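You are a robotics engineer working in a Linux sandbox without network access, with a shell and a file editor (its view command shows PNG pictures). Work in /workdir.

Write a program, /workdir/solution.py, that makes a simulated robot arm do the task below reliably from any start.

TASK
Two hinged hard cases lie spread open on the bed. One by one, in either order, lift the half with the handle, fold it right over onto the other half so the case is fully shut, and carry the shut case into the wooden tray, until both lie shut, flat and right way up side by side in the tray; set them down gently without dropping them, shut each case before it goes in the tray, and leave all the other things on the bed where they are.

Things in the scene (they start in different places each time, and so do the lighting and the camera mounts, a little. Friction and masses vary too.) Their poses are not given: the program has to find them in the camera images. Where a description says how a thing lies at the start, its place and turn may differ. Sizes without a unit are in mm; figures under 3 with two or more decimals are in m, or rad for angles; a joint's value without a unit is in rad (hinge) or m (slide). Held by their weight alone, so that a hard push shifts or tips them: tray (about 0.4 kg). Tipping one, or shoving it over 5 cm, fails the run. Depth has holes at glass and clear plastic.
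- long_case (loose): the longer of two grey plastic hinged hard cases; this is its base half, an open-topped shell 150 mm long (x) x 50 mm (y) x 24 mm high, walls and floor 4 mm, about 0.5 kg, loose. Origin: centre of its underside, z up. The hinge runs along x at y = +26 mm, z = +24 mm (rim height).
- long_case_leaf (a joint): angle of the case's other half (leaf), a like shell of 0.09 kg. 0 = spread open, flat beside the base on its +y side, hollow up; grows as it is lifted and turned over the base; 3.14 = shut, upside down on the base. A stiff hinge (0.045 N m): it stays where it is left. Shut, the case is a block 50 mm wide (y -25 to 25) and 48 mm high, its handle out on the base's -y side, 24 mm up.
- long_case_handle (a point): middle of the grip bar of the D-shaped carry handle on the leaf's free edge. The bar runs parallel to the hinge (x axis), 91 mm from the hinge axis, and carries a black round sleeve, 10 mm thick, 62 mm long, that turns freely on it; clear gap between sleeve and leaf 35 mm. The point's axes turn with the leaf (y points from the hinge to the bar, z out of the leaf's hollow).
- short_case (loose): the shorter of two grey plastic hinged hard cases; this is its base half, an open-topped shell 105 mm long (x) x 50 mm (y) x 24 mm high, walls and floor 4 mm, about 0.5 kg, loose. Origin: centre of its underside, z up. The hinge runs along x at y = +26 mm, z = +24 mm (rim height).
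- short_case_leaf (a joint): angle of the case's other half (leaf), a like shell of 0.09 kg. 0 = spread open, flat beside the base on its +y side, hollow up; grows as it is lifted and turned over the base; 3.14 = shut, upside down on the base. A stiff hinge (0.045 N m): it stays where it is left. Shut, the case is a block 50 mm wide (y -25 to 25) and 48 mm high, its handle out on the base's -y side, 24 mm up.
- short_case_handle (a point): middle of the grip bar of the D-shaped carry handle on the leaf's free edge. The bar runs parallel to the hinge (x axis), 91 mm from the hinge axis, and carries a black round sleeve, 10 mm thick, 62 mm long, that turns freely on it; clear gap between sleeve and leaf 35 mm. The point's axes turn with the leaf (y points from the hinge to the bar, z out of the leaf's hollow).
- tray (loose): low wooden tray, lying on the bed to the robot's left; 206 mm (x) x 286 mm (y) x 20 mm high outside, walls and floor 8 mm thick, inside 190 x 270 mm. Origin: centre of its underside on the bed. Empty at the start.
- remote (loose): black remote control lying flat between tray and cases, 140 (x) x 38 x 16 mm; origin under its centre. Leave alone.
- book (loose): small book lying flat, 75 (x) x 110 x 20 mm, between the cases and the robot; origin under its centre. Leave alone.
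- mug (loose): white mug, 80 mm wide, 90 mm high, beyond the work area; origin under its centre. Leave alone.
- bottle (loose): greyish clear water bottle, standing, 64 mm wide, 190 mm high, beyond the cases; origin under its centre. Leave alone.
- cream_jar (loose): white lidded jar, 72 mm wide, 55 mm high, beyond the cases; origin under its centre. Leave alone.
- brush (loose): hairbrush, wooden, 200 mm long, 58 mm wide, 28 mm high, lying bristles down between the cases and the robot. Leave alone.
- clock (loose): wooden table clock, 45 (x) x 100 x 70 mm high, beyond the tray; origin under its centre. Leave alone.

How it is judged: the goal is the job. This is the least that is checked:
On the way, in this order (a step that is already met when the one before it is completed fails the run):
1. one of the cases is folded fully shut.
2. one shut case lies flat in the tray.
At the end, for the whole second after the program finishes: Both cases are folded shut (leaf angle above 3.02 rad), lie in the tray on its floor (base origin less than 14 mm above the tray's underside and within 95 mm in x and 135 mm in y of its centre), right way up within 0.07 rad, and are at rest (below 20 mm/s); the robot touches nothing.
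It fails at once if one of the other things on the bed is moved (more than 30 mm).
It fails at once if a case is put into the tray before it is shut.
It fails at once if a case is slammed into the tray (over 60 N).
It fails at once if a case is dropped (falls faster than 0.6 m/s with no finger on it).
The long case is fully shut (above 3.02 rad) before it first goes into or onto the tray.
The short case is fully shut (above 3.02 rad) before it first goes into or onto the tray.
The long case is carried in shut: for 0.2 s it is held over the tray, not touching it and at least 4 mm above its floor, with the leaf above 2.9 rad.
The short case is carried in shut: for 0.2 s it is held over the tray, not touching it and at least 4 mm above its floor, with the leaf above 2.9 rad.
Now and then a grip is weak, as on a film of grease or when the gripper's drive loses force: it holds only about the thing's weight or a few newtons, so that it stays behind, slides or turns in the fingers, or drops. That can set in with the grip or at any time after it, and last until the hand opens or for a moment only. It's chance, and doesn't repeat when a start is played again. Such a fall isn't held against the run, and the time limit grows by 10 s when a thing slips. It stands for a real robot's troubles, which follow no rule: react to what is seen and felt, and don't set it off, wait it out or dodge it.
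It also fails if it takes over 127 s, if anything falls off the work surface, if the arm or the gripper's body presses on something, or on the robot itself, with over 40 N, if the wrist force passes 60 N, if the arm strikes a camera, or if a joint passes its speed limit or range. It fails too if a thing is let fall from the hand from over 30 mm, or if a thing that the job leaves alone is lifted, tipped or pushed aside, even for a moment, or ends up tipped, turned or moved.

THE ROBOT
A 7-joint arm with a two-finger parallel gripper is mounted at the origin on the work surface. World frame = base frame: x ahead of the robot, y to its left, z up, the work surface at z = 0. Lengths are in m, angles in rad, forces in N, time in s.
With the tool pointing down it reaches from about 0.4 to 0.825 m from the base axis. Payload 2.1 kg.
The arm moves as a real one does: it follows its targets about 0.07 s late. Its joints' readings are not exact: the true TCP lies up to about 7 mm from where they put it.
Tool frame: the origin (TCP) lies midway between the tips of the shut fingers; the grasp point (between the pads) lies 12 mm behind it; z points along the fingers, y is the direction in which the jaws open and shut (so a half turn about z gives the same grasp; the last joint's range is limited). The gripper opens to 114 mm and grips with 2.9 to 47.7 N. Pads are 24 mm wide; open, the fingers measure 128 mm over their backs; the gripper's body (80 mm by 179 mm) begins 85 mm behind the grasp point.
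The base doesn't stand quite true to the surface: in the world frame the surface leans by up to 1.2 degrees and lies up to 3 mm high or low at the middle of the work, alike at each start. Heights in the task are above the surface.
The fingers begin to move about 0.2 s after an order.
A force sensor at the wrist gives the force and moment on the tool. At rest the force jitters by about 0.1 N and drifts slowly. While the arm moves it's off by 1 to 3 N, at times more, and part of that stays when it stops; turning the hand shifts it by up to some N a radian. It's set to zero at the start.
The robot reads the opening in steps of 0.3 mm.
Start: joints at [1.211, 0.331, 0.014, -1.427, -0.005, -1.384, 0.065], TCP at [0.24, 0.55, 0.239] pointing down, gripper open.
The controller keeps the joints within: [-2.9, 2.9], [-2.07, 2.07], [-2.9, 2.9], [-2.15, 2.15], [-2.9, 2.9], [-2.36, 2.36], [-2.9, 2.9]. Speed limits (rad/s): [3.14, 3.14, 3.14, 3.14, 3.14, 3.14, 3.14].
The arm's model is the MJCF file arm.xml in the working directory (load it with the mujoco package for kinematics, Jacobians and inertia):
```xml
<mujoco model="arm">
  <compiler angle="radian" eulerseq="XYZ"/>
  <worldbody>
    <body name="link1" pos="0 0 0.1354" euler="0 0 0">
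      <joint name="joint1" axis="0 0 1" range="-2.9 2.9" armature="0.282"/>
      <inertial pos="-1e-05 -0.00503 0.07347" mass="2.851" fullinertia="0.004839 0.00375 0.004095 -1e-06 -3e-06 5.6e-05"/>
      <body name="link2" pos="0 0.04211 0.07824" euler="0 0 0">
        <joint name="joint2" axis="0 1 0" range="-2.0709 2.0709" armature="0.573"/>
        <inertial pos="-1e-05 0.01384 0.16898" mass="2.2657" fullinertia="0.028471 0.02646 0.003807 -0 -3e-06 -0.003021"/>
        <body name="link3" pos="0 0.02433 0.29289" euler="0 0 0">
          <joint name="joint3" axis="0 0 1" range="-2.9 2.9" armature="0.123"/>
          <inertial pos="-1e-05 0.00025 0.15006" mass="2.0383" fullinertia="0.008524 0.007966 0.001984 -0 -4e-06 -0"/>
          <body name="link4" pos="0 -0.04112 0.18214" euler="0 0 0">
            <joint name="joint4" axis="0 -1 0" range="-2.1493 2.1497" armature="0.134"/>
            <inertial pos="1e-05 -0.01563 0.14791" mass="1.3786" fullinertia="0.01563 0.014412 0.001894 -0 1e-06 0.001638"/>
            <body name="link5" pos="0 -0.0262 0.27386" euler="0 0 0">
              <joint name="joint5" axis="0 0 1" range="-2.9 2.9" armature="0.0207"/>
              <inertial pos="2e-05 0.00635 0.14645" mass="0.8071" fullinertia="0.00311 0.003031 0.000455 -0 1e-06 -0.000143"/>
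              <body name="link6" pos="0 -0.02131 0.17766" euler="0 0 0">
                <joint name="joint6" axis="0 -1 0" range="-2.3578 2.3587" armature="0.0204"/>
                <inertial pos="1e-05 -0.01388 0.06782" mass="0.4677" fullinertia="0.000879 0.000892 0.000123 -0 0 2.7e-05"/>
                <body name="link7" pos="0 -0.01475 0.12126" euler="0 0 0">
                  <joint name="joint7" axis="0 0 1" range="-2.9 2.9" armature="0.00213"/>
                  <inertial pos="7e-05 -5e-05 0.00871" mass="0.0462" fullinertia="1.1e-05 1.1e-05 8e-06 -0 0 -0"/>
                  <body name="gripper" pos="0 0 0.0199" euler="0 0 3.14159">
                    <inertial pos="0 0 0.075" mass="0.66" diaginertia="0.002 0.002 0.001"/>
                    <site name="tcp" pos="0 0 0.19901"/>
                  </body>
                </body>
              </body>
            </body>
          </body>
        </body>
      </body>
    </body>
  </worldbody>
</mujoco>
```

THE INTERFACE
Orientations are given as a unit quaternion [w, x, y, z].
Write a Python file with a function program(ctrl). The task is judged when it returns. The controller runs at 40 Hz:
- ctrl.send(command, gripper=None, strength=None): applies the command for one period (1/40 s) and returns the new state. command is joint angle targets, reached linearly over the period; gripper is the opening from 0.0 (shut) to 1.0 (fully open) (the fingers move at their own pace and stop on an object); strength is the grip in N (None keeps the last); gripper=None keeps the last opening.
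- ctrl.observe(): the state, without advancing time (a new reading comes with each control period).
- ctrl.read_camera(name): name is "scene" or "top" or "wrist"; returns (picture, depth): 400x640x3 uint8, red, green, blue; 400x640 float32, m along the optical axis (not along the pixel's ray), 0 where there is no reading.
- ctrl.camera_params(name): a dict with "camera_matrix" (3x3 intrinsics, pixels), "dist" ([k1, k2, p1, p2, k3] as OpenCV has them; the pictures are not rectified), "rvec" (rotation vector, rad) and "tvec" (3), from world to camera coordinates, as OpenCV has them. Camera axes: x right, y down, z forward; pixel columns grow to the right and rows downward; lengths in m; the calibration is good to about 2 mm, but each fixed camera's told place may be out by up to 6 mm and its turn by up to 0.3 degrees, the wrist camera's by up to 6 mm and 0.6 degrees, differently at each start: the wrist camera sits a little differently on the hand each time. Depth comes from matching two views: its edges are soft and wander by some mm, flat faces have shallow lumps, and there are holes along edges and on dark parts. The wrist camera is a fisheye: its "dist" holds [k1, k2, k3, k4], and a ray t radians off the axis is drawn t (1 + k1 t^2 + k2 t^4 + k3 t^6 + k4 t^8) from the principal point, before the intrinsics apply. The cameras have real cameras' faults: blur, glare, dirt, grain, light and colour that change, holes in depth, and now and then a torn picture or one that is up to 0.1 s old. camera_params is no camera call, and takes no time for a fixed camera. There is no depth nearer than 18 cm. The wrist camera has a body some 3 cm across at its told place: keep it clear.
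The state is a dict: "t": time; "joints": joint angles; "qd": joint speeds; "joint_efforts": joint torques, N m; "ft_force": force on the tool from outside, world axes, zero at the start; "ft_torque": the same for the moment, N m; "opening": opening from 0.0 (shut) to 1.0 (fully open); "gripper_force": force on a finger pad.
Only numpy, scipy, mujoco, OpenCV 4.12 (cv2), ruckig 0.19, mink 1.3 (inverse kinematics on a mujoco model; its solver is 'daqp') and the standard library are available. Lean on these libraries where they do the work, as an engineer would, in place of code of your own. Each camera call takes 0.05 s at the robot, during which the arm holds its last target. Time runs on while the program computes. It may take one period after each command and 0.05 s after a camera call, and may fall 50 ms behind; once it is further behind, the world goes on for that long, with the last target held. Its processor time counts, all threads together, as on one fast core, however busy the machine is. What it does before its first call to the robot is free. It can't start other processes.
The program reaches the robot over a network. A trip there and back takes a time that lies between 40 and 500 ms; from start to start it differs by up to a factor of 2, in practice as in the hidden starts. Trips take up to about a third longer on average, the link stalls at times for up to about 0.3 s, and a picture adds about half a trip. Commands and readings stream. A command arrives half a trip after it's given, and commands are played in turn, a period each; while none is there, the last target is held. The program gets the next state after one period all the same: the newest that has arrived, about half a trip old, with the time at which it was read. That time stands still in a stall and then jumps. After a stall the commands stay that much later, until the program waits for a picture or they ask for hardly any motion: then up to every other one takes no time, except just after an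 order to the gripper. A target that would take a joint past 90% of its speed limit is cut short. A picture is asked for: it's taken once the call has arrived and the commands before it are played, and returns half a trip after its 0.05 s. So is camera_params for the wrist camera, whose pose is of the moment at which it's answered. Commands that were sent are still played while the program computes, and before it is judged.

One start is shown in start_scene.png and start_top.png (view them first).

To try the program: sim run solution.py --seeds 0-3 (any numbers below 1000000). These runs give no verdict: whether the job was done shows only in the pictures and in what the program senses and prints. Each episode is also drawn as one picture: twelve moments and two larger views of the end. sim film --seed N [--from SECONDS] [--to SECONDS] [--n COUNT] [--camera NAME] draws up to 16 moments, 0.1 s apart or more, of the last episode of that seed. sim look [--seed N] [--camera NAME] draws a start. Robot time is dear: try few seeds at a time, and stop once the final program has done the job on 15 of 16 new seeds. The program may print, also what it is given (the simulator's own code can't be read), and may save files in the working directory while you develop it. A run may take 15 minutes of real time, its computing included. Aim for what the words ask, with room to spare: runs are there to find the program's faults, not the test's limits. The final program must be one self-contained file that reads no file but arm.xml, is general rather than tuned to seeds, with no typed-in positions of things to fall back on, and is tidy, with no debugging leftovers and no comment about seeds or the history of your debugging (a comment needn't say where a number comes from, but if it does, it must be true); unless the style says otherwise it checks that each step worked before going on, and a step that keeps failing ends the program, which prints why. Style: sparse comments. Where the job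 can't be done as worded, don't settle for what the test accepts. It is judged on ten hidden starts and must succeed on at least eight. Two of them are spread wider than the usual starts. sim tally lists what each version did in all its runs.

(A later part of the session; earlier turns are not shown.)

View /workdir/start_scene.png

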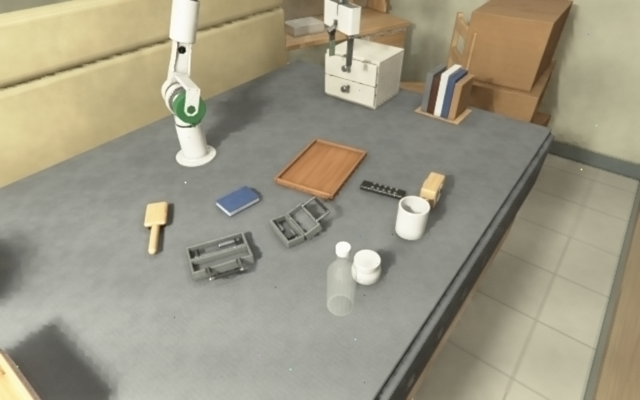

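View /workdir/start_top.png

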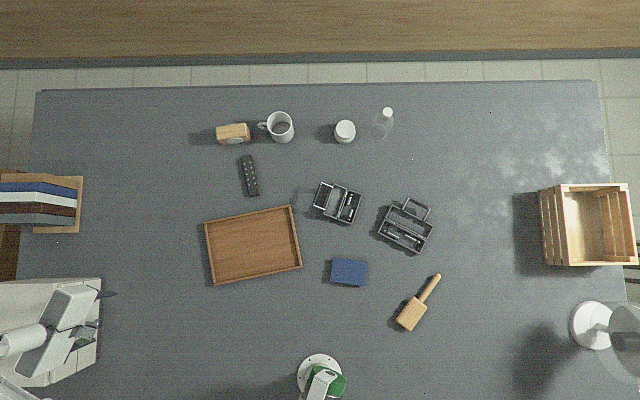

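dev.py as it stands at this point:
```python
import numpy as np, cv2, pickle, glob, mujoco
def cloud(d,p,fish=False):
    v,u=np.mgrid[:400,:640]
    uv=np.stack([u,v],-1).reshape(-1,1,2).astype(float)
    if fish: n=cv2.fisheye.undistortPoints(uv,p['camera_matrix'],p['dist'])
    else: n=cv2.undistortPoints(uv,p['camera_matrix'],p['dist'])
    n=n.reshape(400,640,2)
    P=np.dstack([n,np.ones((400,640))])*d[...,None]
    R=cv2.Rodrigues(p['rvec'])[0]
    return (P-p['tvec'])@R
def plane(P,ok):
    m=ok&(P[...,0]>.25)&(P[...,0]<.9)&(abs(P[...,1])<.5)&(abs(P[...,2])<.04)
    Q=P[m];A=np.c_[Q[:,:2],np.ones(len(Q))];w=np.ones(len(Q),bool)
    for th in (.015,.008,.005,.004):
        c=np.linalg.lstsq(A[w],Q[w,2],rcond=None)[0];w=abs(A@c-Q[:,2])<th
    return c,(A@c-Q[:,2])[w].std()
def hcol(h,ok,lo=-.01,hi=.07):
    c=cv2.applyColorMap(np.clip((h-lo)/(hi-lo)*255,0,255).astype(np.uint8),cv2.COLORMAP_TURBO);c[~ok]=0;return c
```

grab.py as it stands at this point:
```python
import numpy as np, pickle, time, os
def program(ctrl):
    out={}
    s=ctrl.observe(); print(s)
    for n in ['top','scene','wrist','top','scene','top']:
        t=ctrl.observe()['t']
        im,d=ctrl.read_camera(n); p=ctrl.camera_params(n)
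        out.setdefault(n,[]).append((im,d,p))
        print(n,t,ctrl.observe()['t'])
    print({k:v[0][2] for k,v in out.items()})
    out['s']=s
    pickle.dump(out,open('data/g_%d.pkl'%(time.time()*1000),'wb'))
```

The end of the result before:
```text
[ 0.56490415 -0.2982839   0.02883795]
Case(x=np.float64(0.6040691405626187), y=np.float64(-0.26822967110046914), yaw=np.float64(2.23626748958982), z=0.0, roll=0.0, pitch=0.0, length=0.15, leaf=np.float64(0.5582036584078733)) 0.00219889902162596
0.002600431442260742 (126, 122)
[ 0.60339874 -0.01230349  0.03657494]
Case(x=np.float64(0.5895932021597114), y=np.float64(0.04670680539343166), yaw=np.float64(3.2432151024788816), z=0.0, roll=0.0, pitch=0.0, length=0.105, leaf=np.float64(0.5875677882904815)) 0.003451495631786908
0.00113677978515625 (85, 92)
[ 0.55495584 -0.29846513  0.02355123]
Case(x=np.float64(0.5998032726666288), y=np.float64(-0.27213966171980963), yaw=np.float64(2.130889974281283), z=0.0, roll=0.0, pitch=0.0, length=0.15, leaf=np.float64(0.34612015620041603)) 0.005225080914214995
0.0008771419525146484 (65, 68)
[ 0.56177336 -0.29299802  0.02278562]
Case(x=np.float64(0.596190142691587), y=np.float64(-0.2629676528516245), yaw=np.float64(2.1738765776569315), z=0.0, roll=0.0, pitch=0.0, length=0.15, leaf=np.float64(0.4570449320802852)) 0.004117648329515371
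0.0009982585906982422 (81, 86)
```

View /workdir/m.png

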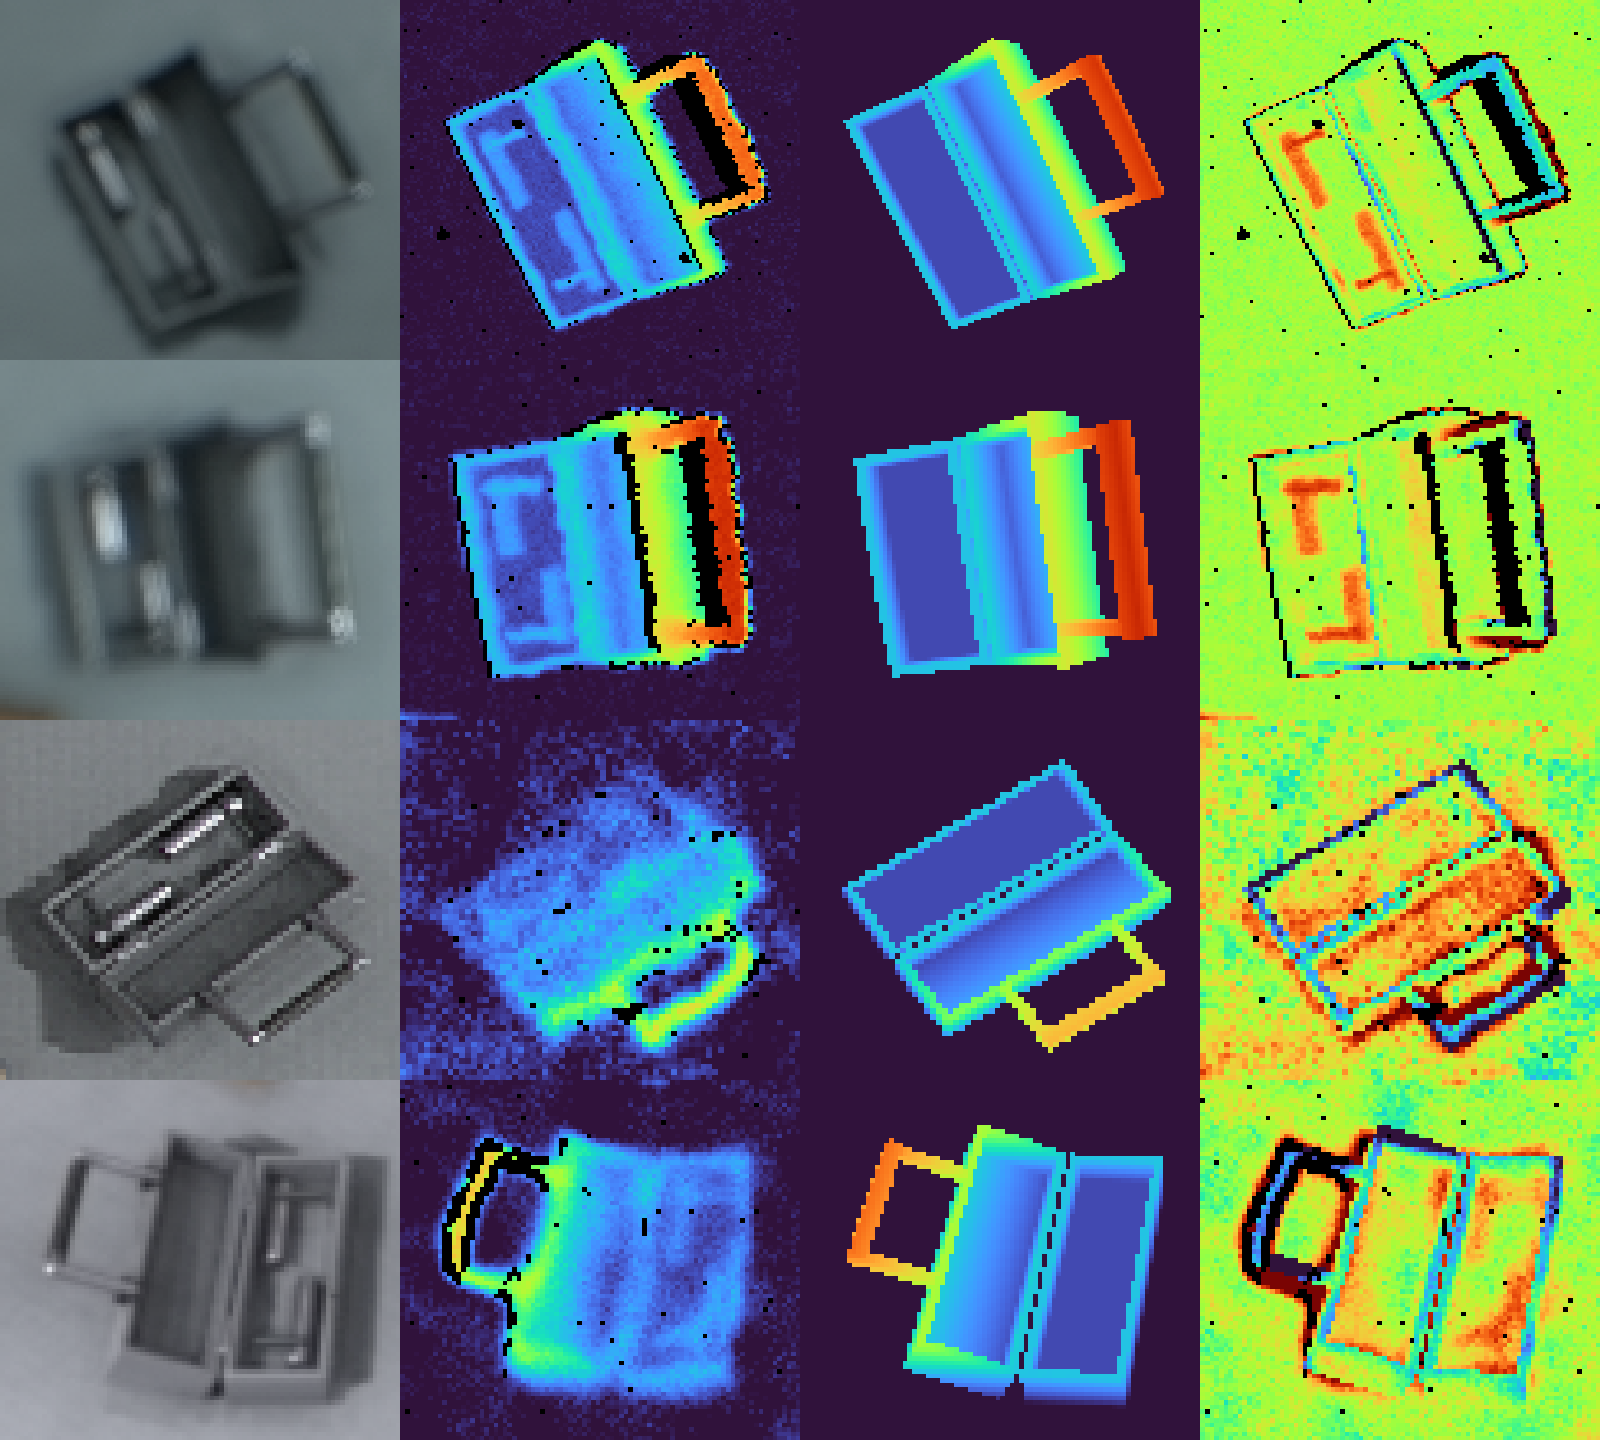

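```bash
cd /workdir; cat > p_fit.py <<'E'

FIT_STEPS = dict(x=0.002, y=0.002, yaw=0.025, leaf=0.03, z=0.002, roll=0.03, pitch=0.02)


class Match:
    """Compares a body's rendered depth with a view, around where the body is expected."""

    def __init__(self, view, body, others=(), margin=0.02):
        window = view.window(body, margin)
        self.origin = view.origin
        self.rays = np.ascontiguousarray(view.rays[window].transpose(2, 0, 1))
        self.valid = view.valid[window]
        self.seen = view.depth[window][self.valid]
        self.blur, self.noise = (BLUR[0], 0.003) if view.lens.fisheye else (BLUR[1], 0.005)
        self.swell = KERN[0] if view.lens.fisheye else KERN[1]
        self.background = (-self.origin[2] / np.minimum(self.rays[2], -0.05)).astype(np.float32)
        for other in others:
            self.background = np.minimum(self.background, other.cast(self.origin, self.rays))

    def residual(self, body):
        depth = self.background
        if body is not None:
            depth = np.minimum(depth, body.cast(self.origin, self.rays))
        depth = 0.5 * (depth + cv2.erode(depth, self.swell))
        depth = cv2.GaussianBlur(depth, (0, 0), self.blur, borderType=cv2.BORDER_REPLICATE)
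        return (depth[self.valid] - self.seen) / self.noise

    def cost(self, residual):
        return (residual ** 2 / (residual ** 2 + 4)).sum()

    def gain(self, body):
        """About the number of pixels that the body explains."""
        return self.cost(self.residual(None)) - self.cost(self.residual(body))

    def quality(self, body):
        """Share of the body's own pixels at which it is seen where it should be."""
        own = (body.cast(self.origin, self.rays) < self.background - 0.005)[self.valid]
        return (abs(self.residual(body)[own]) < 2).sum() / max(own.sum(), 200)

    def refine(self, body, names, rounds=8):
        def moved(steps):
            return replace(body, **{n: getattr(body, n) + s * FIT_STEPS[n] for n, s in zip(names, steps)})

        for softness in np.geomspace(5, 2, rounds):
            r = self.residual(body)
            J = np.stack([self.residual(moved(e / 2)) - self.residual(moved(-e / 2))
                          for e in np.eye(len(names))], 1)
            weight = 1 / (1 + (r / softness) ** 2) ** 2
            step = -np.linalg.solve(J.T @ (J * weight[:, None]) + np.eye(len(names)), J.T @ (r * weight))
            body = min((moved(k * step) for k in (1, 2, 4)),
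                       key=lambda b: self.cost(self.residual(b) * 2 / softness))
        return body

E
cat > t2.py <<'E'
for f in ('p_head','p_view','p_fit'): exec(open(f+'.py').read())
from dev import hcol
import glob,pickle,time,core0
np.set_printoptions(precision=4,suppress=True,linewidth=150)
K=lambda n:cv2.getStructuringElement(cv2.MORPH_RECT,(n,n))
log,st=pickle.load(open(sorted(glob.glob('data/w_*'))[1],'rb'))
def V(i):
    n,im,d,p,q,s=log[i];l=Lens(p,n=='wrist');return View(l,l.pose,im,d)
N=('x','y','yaw','leaf')
for i,c0 in ((9,Case(.6,-.27,2.2,leaf=.5)),(6,Case(.59,.045,3.25,leaf=.6,length=SHORT)),(0,Case(.6,-.27,2.2,leaf=.4)),(1,Case(.6,-.27,2.2,leaf=.4))):
    v=V(i)
    for k in (1,3,5):
      for b in ((.5,.8,1.2) if i>2 else (1.2,1.7,2.2)):
        BLUR=(b,b);KERN=(K(k),K(k));t=time.time();m=Match(v,c0);c=m.refine(c0,N);print(i,k,b,np.array([c.x,c.y,c.yaw,c.leaf]),'%.0f %.0f %.2f %.2fs'%(m.cost(m.residual(c)),m.gain(c),m.quality(c),time.time()-t))
for f in sorted(glob.glob('data/w_*')):
  log,st=pickle.load(open(f,'rb'))
  for n,im,d,p,q,s in log:
    if n!='wrist':continue
    l=Lens(p,1);P=to_local(core0.fk(s['joints']),to_world(l.pose,l.rays*d[...,None]));m=(d>0)&(abs(P[...,0])<.03)&(abs(P[...,2])<.025)&(abs(P[...,1])<.08)
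    o=s['opening']*.057;out=[]
    for sg in (1,-1):
        Q=P[m&(P[...,1]*sg>0)];out+=[len(Q),1000*(np.median(Q,0)-[0,sg*o,0]).round(4),1000*(np.percentile(Q,90,axis=0)-[0,sg*o,0]).round(4)]
    print('%.2f'%s['opening'],*out)
  print()
E
python t2.py
```

```text
9 1 0.5 [ 0.6033 -0.2685  2.2367  0.503 ] 1160 3606 0.89 0.20s
9 1 0.8 [ 0.6034 -0.2685  2.2392  0.5032] 1130 3635 0.89 0.21s
9 1 1.2 [ 0.6034 -0.2685  2.2393  0.5198] 1265 3501 0.88 0.21s
9 3 0.5 [ 0.604  -0.2685  2.2387  0.4758] 1321 3433 0.87 0.20s
9 3 0.8 [ 0.604  -0.2685  2.2381  0.4758] 1361 3394 0.88 0.24s
9 3 1.2 [ 0.6039 -0.2684  2.2357  0.4847] 1481 3275 0.87 0.21s
9 5 0.5 [ 0.6046 -0.2681  2.2358  0.4565] 1940 2839 0.81 0.22s
9 5 0.8 [ 0.6046 -0.2684  2.2349  0.4582] 1981 2798 0.82 0.23s
9 5 1.2 [ 0.6046 -0.2686  2.2352  0.4646] 2074 2706 0.83 0.24s
6 1 0.5 [0.5898 0.0466 3.2486 0.6052] 757 2103 0.86 0.14s
6 1 0.8 [0.5895 0.0468 3.2509 0.6093] 769 2091 0.85 0.14s
6 1 1.2 [0.5895 0.0466 3.2491 0.6202] 871 1989 0.83 0.13s
6 3 0.5 [0.5895 0.0474 3.2475 0.6067] 835 2019 0.85 0.11s
6 3 0.8 [0.5895 0.047  3.2461 0.6143] 874 1981 0.86 0.09s
6 3 1.2 [0.5899 0.0469 3.2402 0.6221] 951 1904 0.86 0.12s
6 5 0.5 [0.5896 0.0481 3.2394 0.5916] 1195 1670 0.81 0.10s
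6 5 0.8 [0.5903 0.048  3.2291 0.5992] 1236 1630 0.81 0.09s
6 5 1.2 [0.5907 0.0477 3.2313 0.6014] 1294 1572 0.82 0.09s
0 1 1.2 [ 0.595  -0.2669  2.2053  0.4929] 632 880 0.92 0.11s
0 1 1.7 [ 0.5949 -0.2666  2.2042  0.4943] 586 927 0.94 0.12s
0 1 2.2 [ 0.5949 -0.267   2.1968  0.5238] 616 898 0.94 0.09s
0 3 1.2 [ 0.5982 -0.2677  2.1974  0.3808] 705 784 0.88 0.08s
0 3 1.7 [ 0.5977 -0.2687  2.1873  0.4033] 678 811 0.92 0.07s
0 3 2.2 [ 0.597  -0.2667  2.2152  0.4268] 695 795 0.95 0.07s
0 5 1.2 [ 0.5993 -0.2691  2.1872  0.3059] 827 641 0.88 0.07s
0 5 1.7 [ 0.5991 -0.2685  2.1937  0.3097] 831 638 0.90 0.09s
0 5 2.2 [ 0.6008 -0.2691  2.1986  0.3245] 844 626 0.91 0.08s
1 1 1.2 [ 0.5944 -0.2643  2.2122  0.4877] 930 1595 0.88 0.10s
1 1 1.7 [ 0.5951 -0.265   2.2084  0.5129] 840 1686 0.91 0.10s
1 1 2.2 [ 0.5957 -0.2651  2.2154  0.5267] 874 1652 0.91 0.10s
1 3 1.2 [ 0.5944 -0.2637  2.2051  0.4386] 1005 1470 0.88 0.12s
1 3 1.7 [ 0.5946 -0.2636  2.206   0.4525] 957 1519 0.92 0.12s
1 3 2.2 [ 0.595  -0.2637  2.2127  0.4533] 997 1481 0.93 0.14s
1 5 1.2 [ 0.5949 -0.2629  2.1888  0.379 ] 1237 1242 0.87 0.12s
1 5 1.7 [ 0.5955 -0.2632  2.195   0.3935] 1257 1224 0.90 0.13s
1 5 2.2 [ 0.595  -0.2625  2.2056  0.3923] 1332 1151 0.91 0.13s
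1.00 37 [ 8.1  3.4 -5.6] [14.4  6.3 -1.8] 65 [ 5.4  3.  -6.4] [15.2  4.   4.4]
1.00 39 [ 8.   3.1 -6.1] [14.   5.1 -1.7] 61 [ 7.1  3.2 -6.8] [14.4  4.6  3.2]
1.00 41 [ 8.4  3.1 -5.7] [14.5  5.3 -1.5] 64 [ 6.4  2.9 -6.9] [15.   4.   2.8]
0.35 13 [14.1  4.7 -6.5] [15.3  8.5  0.1] 21 [14.5  0.2 -5.2] [16.   2.3  4.3]
0.01 17 [14.5  5.2 -5.6] [15.1  8.9  3.6] 7 [14.9 -1.7 -5.3] [15.4 -0.4  2. ]
1.00 42 [ 9.6  3.1 -5.2] [14.5  6.1 -1.3] 59 [ 7.5  2.9 -6.7] [15.1  4.   3.5]
0.35 17 [13.7  6.1 -5.6] [15.1  9.8  9.5] 18 [14.4 -0.3 -4.1] [15.7  1.5 15.8]

1.00 49 [ 7.9  1.7 -6.3] [12.7  5.3 -0.2] 76 [ 2.1  1.3 -5.6] [12.   2.   5.3]
1.00 44 [ 8.8  1.7 -6. ] [12.5  4.1  0.3] 68 [ 3.7  1.  -6.1] [12.2  1.9  4.6]
1.00 47 [ 8.5  1.6 -5.3] [12.4  4.6  1.6] 76 [ 3.6  1.  -5.7] [12.2  1.9  4.8]
0.35 22 [11.5  3.7 -4.1] [12.6  6.3  1.3] 29 [11.4 -0.7 -4.3] [13.6  1.3  2.9]
0.01 21 [11.6  2.8 -5. ] [12.6  6.4  1. ] 11 [12.  -2.6 -4.8] [12.2 -0.3  2.4]
1.00 44 [ 6.5  1.9 -5.3] [11.9  5.   2.3] 75 [ 2.1  1.  -5.5] [12.1  1.7  6.8]
0.35 24 [11.1  3.7 -3.9] [12.5  7.7  5.6] 33 [ 9.6 -0.5 -0.6] [12.4  1.  12.3]
```

```bash
cd /workdir; cat > grab.py <<'E'
import numpy as np, pickle, time, os
def program(ctrl):
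    out={'s':ctrl.observe()}
    for n in ['top','wrist']:
        im,d=ctrl.read_camera(n); out[n]=(im,d,ctrl.camera_params(n))
    k=int(abs(out['top'][2]['tvec']).sum()*1e7)
    print(k,ctrl.observe()['t'])
    pickle.dump(out,open('data/h_%d.pkl'%k,'wb'))
E
sim run grab.py --seeds 12-27 > g.txt; sim run grab.py --seeds 0-2 >> g.txt;  grep -v peaks g.txt | grep -v printed | paste - - | head -30
```

```bash
cd /workdir; python - <<'E'
s=open('p_fit.py').read()
s=s.replace("(BLUR[0], 0.003) if view.lens.fisheye else (BLUR[1], 0.005)","(0.7, 0.003) if view.lens.fisheye else (1.7, 0.005)")
s=s.replace("        self.swell = KERN[0] if view.lens.fisheye else KERN[1]\n","").replace("        depth = 0.5 * (depth + cv2.erode(depth, self.swell))\n","")
s+='''
def outline(body, spacing):
    """Sample places on a body at the origin, with the blurred heights seen there from above."""
    y, x = np.mgrid[-0.16:0.16:0.002, -0.16:0.16:0.002]
    rays = np.stack([x / 5, y / 5, -np.ones_like(x)]).astype(np.float32)
    height = np.maximum(5 - body.cast(np.array([0, 0, 5.0]), rays), 0)
    height = cv2.GaussianBlur(height, (0, 0), 2.5)
    pick = np.zeros(x.shape, bool)
    pick[::spacing, ::spacing] = True
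    pick &= height > 0.004
    return np.c_[x[pick], y[pick]], height[pick]


def height_map(points):
    shape = np.ceil((WORK_HIGH - WORK_LOW) / CELL).astype(int) + 1
    points = points[in_work_area(points)]
    heights = np.full(shape, -1, np.float32)
    np.maximum.at(heights, tuple(np.rint((points[:, :2] - WORK_LOW) / CELL).astype(int).T), points[:, 2])
    return np.maximum(np.where(heights < -0.5, cv2.dilate(heights, np.ones((3, 3))), heights), 0)


def search(heights, places, shapes, yaws, count):
    """The best few distinct poses of some shapes, tried at each place (a cell) and yaw."""
    pad = 60
    padded = np.pad(heights, pad)
    stride = np.array([padded.shape[1], 1])
    start = (places + pad) @ stride
    scale = np.float32(0.008 ** 2)
    found = []
    for shape, (offsets, expected) in shapes:
        for yaw in yaws:
            turned = offsets @ frame([0, 0, 0], yaw)[:2, :2].T
            seen = padded.ravel()[start[:, None] + np.rint(turned / CELL).astype(int) @ stride]
            score = (scale / (scale + (seen - expected) ** 2) - scale / (scale + seen ** 2)).sum(1)
            for i in np.argsort(-score)[:6]:
                found.append((score[i], shape, yaw, WORK_LOW + CELL * places[i]))
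    best = []
    for _, shape, yaw, xy in sorted(found, key=lambda f: -f[0]):
        if all(np.hypot(b.x - xy[0], b.y - xy[1]) > 0.035 or abs(wrap(b.yaw - yaw)) > 0.6 for b in best):
            best.append(replace(shape, x=xy[0], y=xy[1], yaw=yaw))
            if len(best) == count:
                break
    return best


def cells(mask, step):
    return np.argwhere(mask[::step, ::step]) * step


def grey_points(view):
    """The view's points, with those of strongly coloured things put down on the bed."""
    colour = cv2.blur(view.picture, (3, 3))[view.valid].astype(np.float32) + 10
    points = view.points[view.valid]
    tint = np.log(colour[:, 0] / colour[:, 2])
    tint -= np.median(tint[in_work_area(points) & (abs(points[:, 2]) < 0.004)])
    points[abs(tint) > 0.25, 2] = 0
    return points


def find_tray(view):
    heights = height_map(view.points[view.valid])
    floor = cv2.blur((abs(heights - TRAY_FLOOR) < 0.004).astype(np.float32), (25, 25))
    guesses = search(heights, cells(floor > 0.6 * floor.max(), 2), TRAY_SHAPES, np.arange(0, np.pi, 0.1), 1)
    match = Match(view, guesses[0])
    tray = match.refine(guesses[0], ("x", "y", "yaw"))
    return tray, match.quality(tray)


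def case_candidates(view, length, tray, leaves, known=()):
    """Fitted poses of a case, each with its gain, best first."""
    points = grey_points(view)
    points = points[in_work_area(points)]
    for other in known:
        points[other.distance(points) < 0.008, 2] = 0
    heights = height_map(points)
    solid = cv2.blur(((heights > 0.007) & (heights < 0.075)).astype(np.float32), (7, 7))
    places = cells(solid > 0.6, 2)
    if not len(places):
        return []
    shapes = [CASE_SHAPES[length, leaf] for leaf in leaves]
    fits = []
    for guess in search(heights, places, shapes, np.arange(-np.pi, np.pi, np.pi / 18), 4):
        match = Match(view, guess, [tray, *known])
        case = match.refine(guess, ("x", "y", "yaw", "leaf"), 5)
        fits.append((match.gain(case), case))
    return sorted(fits, key=lambda f: -f[0])


OPEN_LEAVES, OTHER_LEAVES = (0.1, 0.4, 0.7, 1.0), (1.5, 2.1, 2.7, np.pi)
TRAY_SHAPES = [(Tray(0, 0, 0), outline(Tray(0, 0, 0), 3))]
CASE_SHAPES = {(c.length, c.leaf): (c, outline(c, 4))
               for c in (Case(0, 0, 0, length=length, leaf=leaf)
                         for length in (LONG, SHORT) for leaf in OPEN_LEAVES + OTHER_LEAVES)}

'''
open('p_fit.py','w').write(s)
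E
cat > t3.py <<'E'
for f in ('p_head','p_view','p_fit'): exec(open(f+'.py').read())
import glob,pickle,time,core0,re
np.set_printoptions(precision=3,suppress=True,linewidth=150)
seeds=re.findall(r'seed (\d+): ran.*?printed:\s+(\d+)',open('g.txt').read(),re.S);ims=[]
for sd,k in seeds:
    o=pickle.load(open(f'data/h_{k}.pkl','rb'));im,d,p=o['top'];l=Lens(p,0);t=time.time();v=View(l,l.pose,im,d)
    tray,q=find_tray(v);t1=time.time()
    C=[case_candidates(v,L,tray,OPEN_LEAVES) for L in (LONG,SHORT)]
    g,a,b=max(((g1+g2,a,b) for g1,a in C[0] for g2,b in C[1] if np.linalg.norm(to_world(a.pose,HINGE)-to_world(b.pose,HINGE))>.09),key=lambda x:x[0])
    print(sd,'%.2f %.2f'%(t1-t,time.time()-t1),'tray',np.array([tray.x,tray.y,tray.yaw,q]),[[int(g) for g,c in cc] for cc in C])
    P=v.points[v.valid&in_work_area(v.points)&(v.points[...,2]>.012)]
    for c in (a,b):
        Q=P[c.distance(P)>.014];L=to_local(c.pose,Q);m=(abs(L[:,0])<.045)&(L[:,1]<0)
        print('    ',np.array([c.x,c.y,c.yaw,c.leaf,Match(v,c).quality(c)]),'free to',np.sort(L[m,1])[-3:][:1])
    im=cv2.resize(im[...,::-1],None,fx=1.4,fy=1.4)
    for c in (a,b,tray):
        for bx in (l.project(to_world(np.linalg.inv(v.pose),c.corners()))*1.4+.2).reshape(-1,8,2): cv2.polylines(im,[cv2.convexHull(np.rint(bx).astype(np.int32))],1,(0,255,255) if c is a else (0,0,255))
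    ims.append(im[120:440,220:690])
    im,d,p=o['wrist'];l=Lens(p,1);P=to_local(core0.fk(o['s']['joints']),to_world(l.pose,l.rays*d[...,None]));m=(d>0)&(abs(P[...,0])<.03)&(abs(P[...,2])<.025)&(abs(P[...,1])<.08);out=[]
    for sg in (1,-1):
        Q=P[m&(P[...,1]*sg>0)];out+=[len(Q),1000*(np.median(Q,0)-[0,sg*.057,0]).round(4),1000*(np.percentile(Q,90,axis=0)-[0,sg*.057,0]).round(4)] if len(Q) else [0]
    print('      F',*out)
ims+=[ims[0]*0]*(20-len(ims))
cv2.imwrite('m.png',np.vstack([np.hstack(ims[4*r:4*r+4]) for r in range(5)]))
E
OMP_NUM_THREADS=1 python t3.py
```

View /workdir/m.png

```text
seed 12: ran (2.73 s)	    17569079 1.2667
seed 13: ran (2.24 s)	    17575952 0.8333
seed 14: ran (2.83 s)	    17640134 1.35
seed 15: ran (2.6 s)	    17435871 1.15
seed 16: ran (2.78 s)	    17398849 1.3083
seed 17: ran (2.34 s)	    17344127 0.925
seed 18: ran (2.38 s)	    17482665 0.9667
seed 19: ran (2.27 s)	    17743787 0.8583
seed 20: ran (2.43 s)	    17807392 1.0083
seed 21: ran (2.38 s)	    17591156 0.95
seed 22: ran (2.18 s)	    17082023 0.7917
seed 23: ran (2.51 s)	    17752219 1.0667
seed 24: ran (2.68 s)	    17367811 1.2167
seed 25: ran (2.17 s)	    17385255 0.775
seed 26: ran (2.28 s)	    17668007 0.8667
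seed 27: ran (2.53 s)	    17541584 1.0917
16 run	seed 0: ran (2.7 s)
    17395704 1.2417	seed 1: ran (2.5 s)
    17323451 1.0667	seed 2: ran (2.28 s)
    17778505 0.8667	3 run
```

```text
12 0.31 0.79 tray [0.581 0.306 3.003 0.995] [[816, 487, 482, 459], [636, 621, 540, 522]]
     [ 0.535 -0.306  2.343  0.189  0.98 ] free to [-0.179]
     [ 0.598 -0.088 -0.277  0.284  0.967] free to [-0.182]
      F 17 [ 5.3  0.1 -8.8] [12.7  3.6 -6.7] 26 [-2.5  0.  -8.1] [5.7 1.  1.5]
13 0.35 0.95 tray [0.548 0.293 3.055 0.994] [[911, 534, 518, 496], [747, 723, 695, 562]]
     [ 0.549 -0.207 -2.446  0.35   0.952] free to [-0.08]
     [ 0.477 -0.011 -3.196  0.461  0.93 ] free to [-0.085]
      F 29 [ 4.1  4.4 -8.5] [11.1  7.5 -5.7] 45 [-2.3  3.6 -8.8] [10.6  4.9 10.1]
14 0.31 0.99 tray [0.629 0.247 0.142 0.991] [[975, 511, 508, 472], [735, 666, 516, 485]]
     [ 0.416 -0.067 -2.675  0.497  0.964] free to [-0.091]
     [ 0.557 -0.188 -2.009  0.279  0.951] free to [-0.056]
      F 46 [ 1.6  2.8 -7.9] [ 8.5  6.  -4.3] 46 [-2.2  2.2 -7.9] [7.6 3.3 0.3]
15 0.39 0.94 tray [0.492 0.397 2.963 0.993] [[831, 827, 389, 349], [606, 586, 504, 418]]
     [ 0.594 -0.072  2.044  0.561  0.971] free to [-0.128]
     [ 0.422 -0.374 -0.171  0.042  0.934] free to []
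      F 13 [ 9.6 -3.  -7.4] [11.   3.   3.3] 33 [ 0.2 -4.3 -9.7] [ 9.3 -3.7  3.8]
16 0.37 0.74 tray [0.464 0.321 3.082 0.996] [[960, 484, 465, 394], [726, 637, 578, 495]]
     [ 0.515 -0.195  2.281  0.483  0.961] free to [-0.206]
     [ 0.537  0.045 -3.091  0.575  0.937] free to [-0.128]
      F 20 [ 5.4  0.6 -9.4] [ 7.3  3.6 -6.9] 45 [-1.5 -0.6 -9. ] [7.9 0.6 4.1]
17 0.34 0.80 tray [0.44  0.226 3.078 0.999] [[935, 454, 423, 360], [714, 602, 473, 442]]
     [ 0.544 -0.147  0.676  0.597  0.944] free to [-0.004]
     [ 0.577 -0.376  0.471  0.523  0.924] free to [-0.001]
      F 12 [10.3  0.5 -7.6] [12.1  7.7  1.8] 37 [ 3.1 -0.5 -7. ] [14.   0.7  5. ]
18 0.27 0.83 tray [0.574 0.434 0.062 0.993] [[723, 476, 447, 445], [653, 566, 498, 474]]
     [ 0.592 -0.319 -0.007  0.098  0.94 ] free to []
     [ 0.45   0.104 -2.522  0.449  0.908] free to [-0.466]
      F 23 [ 3.9  2.2 -9.5] [ 7.   5.9 -6.7] 38 [-5.1  0.4 -6.9] [6.8 2.1 7.9]
19 0.34 0.89 tray [0.593 0.299 0.126 0.995] [[752, 541, 475, 470], [612, 576, 548, 534]]
     [ 0.601 -0.138 -3.197  0.167  0.922] free to [-0.13]
     [ 0.555  0.044 -1.081  0.11   0.947] free to [-0.131]
      F 21 [ 6.1 -1.8 -7.5] [ 8.6  2.2 -4. ] 56 [-1.1 -2.2 -8.4] [ 9.1 -1.3  5.4]
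20 0.32 0.80 tray [ 0.434  0.301 -0.011  0.996] [[698, 451, 443, 364], [567, 555, 423, 407]]
     [ 0.459 -0.252 -0.091  0.086  0.988] free to []
     [ 0.63  -0.2   -3.051  0.059  0.974] free to [-0.267]
      F 31 [ 7.6  1.4 -7.8] [10.9  6.9 -4.4] 35 [-4.3 -1.  -5.8] [10.3  1.1 10.8]
21 0.33 0.79 tray [0.412 0.184 2.968 0.996] [[752, 597, 483, 437], [734, 571, 502, 500]]
     [ 0.659  0.064 -2.891  0.154  0.942] free to [-0.065]
     [ 0.595 -0.276  2.763  0.546  0.96 ] free to [-0.23]
      F 28 [10.6  2.6 -6.7] [13.1  9.8  4.3] 51 [ 2.1  0.4 -7.7] [13.   1.9  8.7]
22 0.36 0.84 tray [0.522 0.352 0.065 0.991] [[875, 480, 476, 465], [681, 634, 544, 521]]
     [ 0.514  0.096 -2.988  0.238  0.971] free to [-0.106]
     [ 0.495 -0.297  0.286  0.129  0.966] free to []
      F 40 [ 4.9  2.1 -7.4] [ 9.5  6.2 -1.1] 77 [ 0.4  2.  -7.8] [8.8 2.9 7.6]
23 0.27 0.99 tray [0.469 0.362 2.975 0.992] [[889, 540, 484, 462], [667, 619, 593, 493]]
     [ 0.517 -0.271  2.768  0.371  0.97 ] free to [-0.153]
     [ 0.528 -0.061 -1.809  0.253  0.952] free to [-0.152]
      F 15 [  6.7   2.4 -10. ] [ 9.6 11.   1.2] 23 [-5.8  0.6 -7.7] [ 3.1  2.  11.1]
24 0.32 0.90 tray [0.416 0.235 0.005 0.999] [[632, 445, 370, 352], [700, 482, 419, 418]]
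     [ 0.488 -0.205  1.71   0.04   0.981] free to [-0.059]
     [ 0.62  -0.071  2.042  0.491  0.918] free to [-0.004]
      F 25 [14.8 -2.9 -4.4] [16.3 -0.1 -2.2] 53 [ 3.5 -3.7 -7. ] [15.6 -2.5  5.1]
25 0.32 0.95 tray [0.563 0.316 3.008 0.988] [[735, 429, 428, 412], [673, 620, 475, 474]]
     [ 0.555 -0.096 -2.171  0.247  0.969] free to [-0.162]
     [ 0.543 -0.332  0.112  0.553  0.957] free to [-0.212]
      F 33 [ 7.4 -2.3 -7.9] [10.2  0.7 -4.5] 48 [-2.7 -3.  -8.3] [ 7.2 -2.3 10.6]
26 0.31 0.85 tray [0.592 0.303 0.073 0.994] [[786, 382, 366, 325], [623, 565, 427, 426]]
     [ 0.615 -0.085  0.138  0.344  0.97 ] free to [-0.154]
     [ 0.504 -0.279 -1.63   0.169  0.946] free to [-0.006]
      F 35 [  0.   -0.5 -10.4] [ 5.2  3.6 -3.1] 50 [ -3.5  -0.2 -10.2] [7.3 0.9 3.8]
27 0.37 0.94 tray [0.527 0.394 3.058 0.995] [[970, 517, 481, 428], [731, 578, 501, 464]]
     [ 0.596 -0.177 -2.641  0.544  0.951] free to [-0.143]
     [0.624 0.047 2.038 0.23  0.919] free to [-0.094]
      F 48 [ 5.4  4.9 -8.1] [11.2  8.9 -2.4] 59 [ 2.   4.8 -6.8] [10.9  5.8  4.1]
0 0.37 0.81 tray [0.62  0.25  2.94  0.995] [[599, 597, 374, 299], [679, 468, 430, 420]]
     [ 0.486 -0.267  1.922  0.086  0.967] free to [-0.293]
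     [ 0.5    0.033 -2.247  0.462  0.921] free to [-0.006]
      F 42 [ 2.6  2.8 -8.8] [ 7.9  6.8 -5.2] 45 [-1.9  2.3 -9.5] [7.2 3.2 6.6]
1 0.28 0.75 tray [0.528 0.368 0.16  0.993] [[948, 514, 495, 494], [703, 701, 657, 470]]
     [ 0.528 -0.201 -1.899  0.516  0.926] free to [-0.078]
     [0.624 0.094 2.517 0.237 0.945] free to [-0.003]
      F 27 [ 6.4 -2.1 -5.8] [ 8.8  2.3 -2.3] 54 [-3.8 -3.4 -6.9] [ 6.9 -2.5  5. ]
2 0.33 0.84 tray [0.458 0.207 2.984 0.996] [[949, 490, 487, 447], [722, 713, 586, 497]]
     [ 0.591 -0.225 -0.888  0.429  0.946] free to []
     [ 0.714 -0.016  1.42   0.232  0.95 ] free to [-0.093]
      F 36 [-0.1  2.1 -7.4] [ 5.3  5.3 -3.4] 53 [-3.3  1.7 -8.7] [7.3 2.5 6.3]
```

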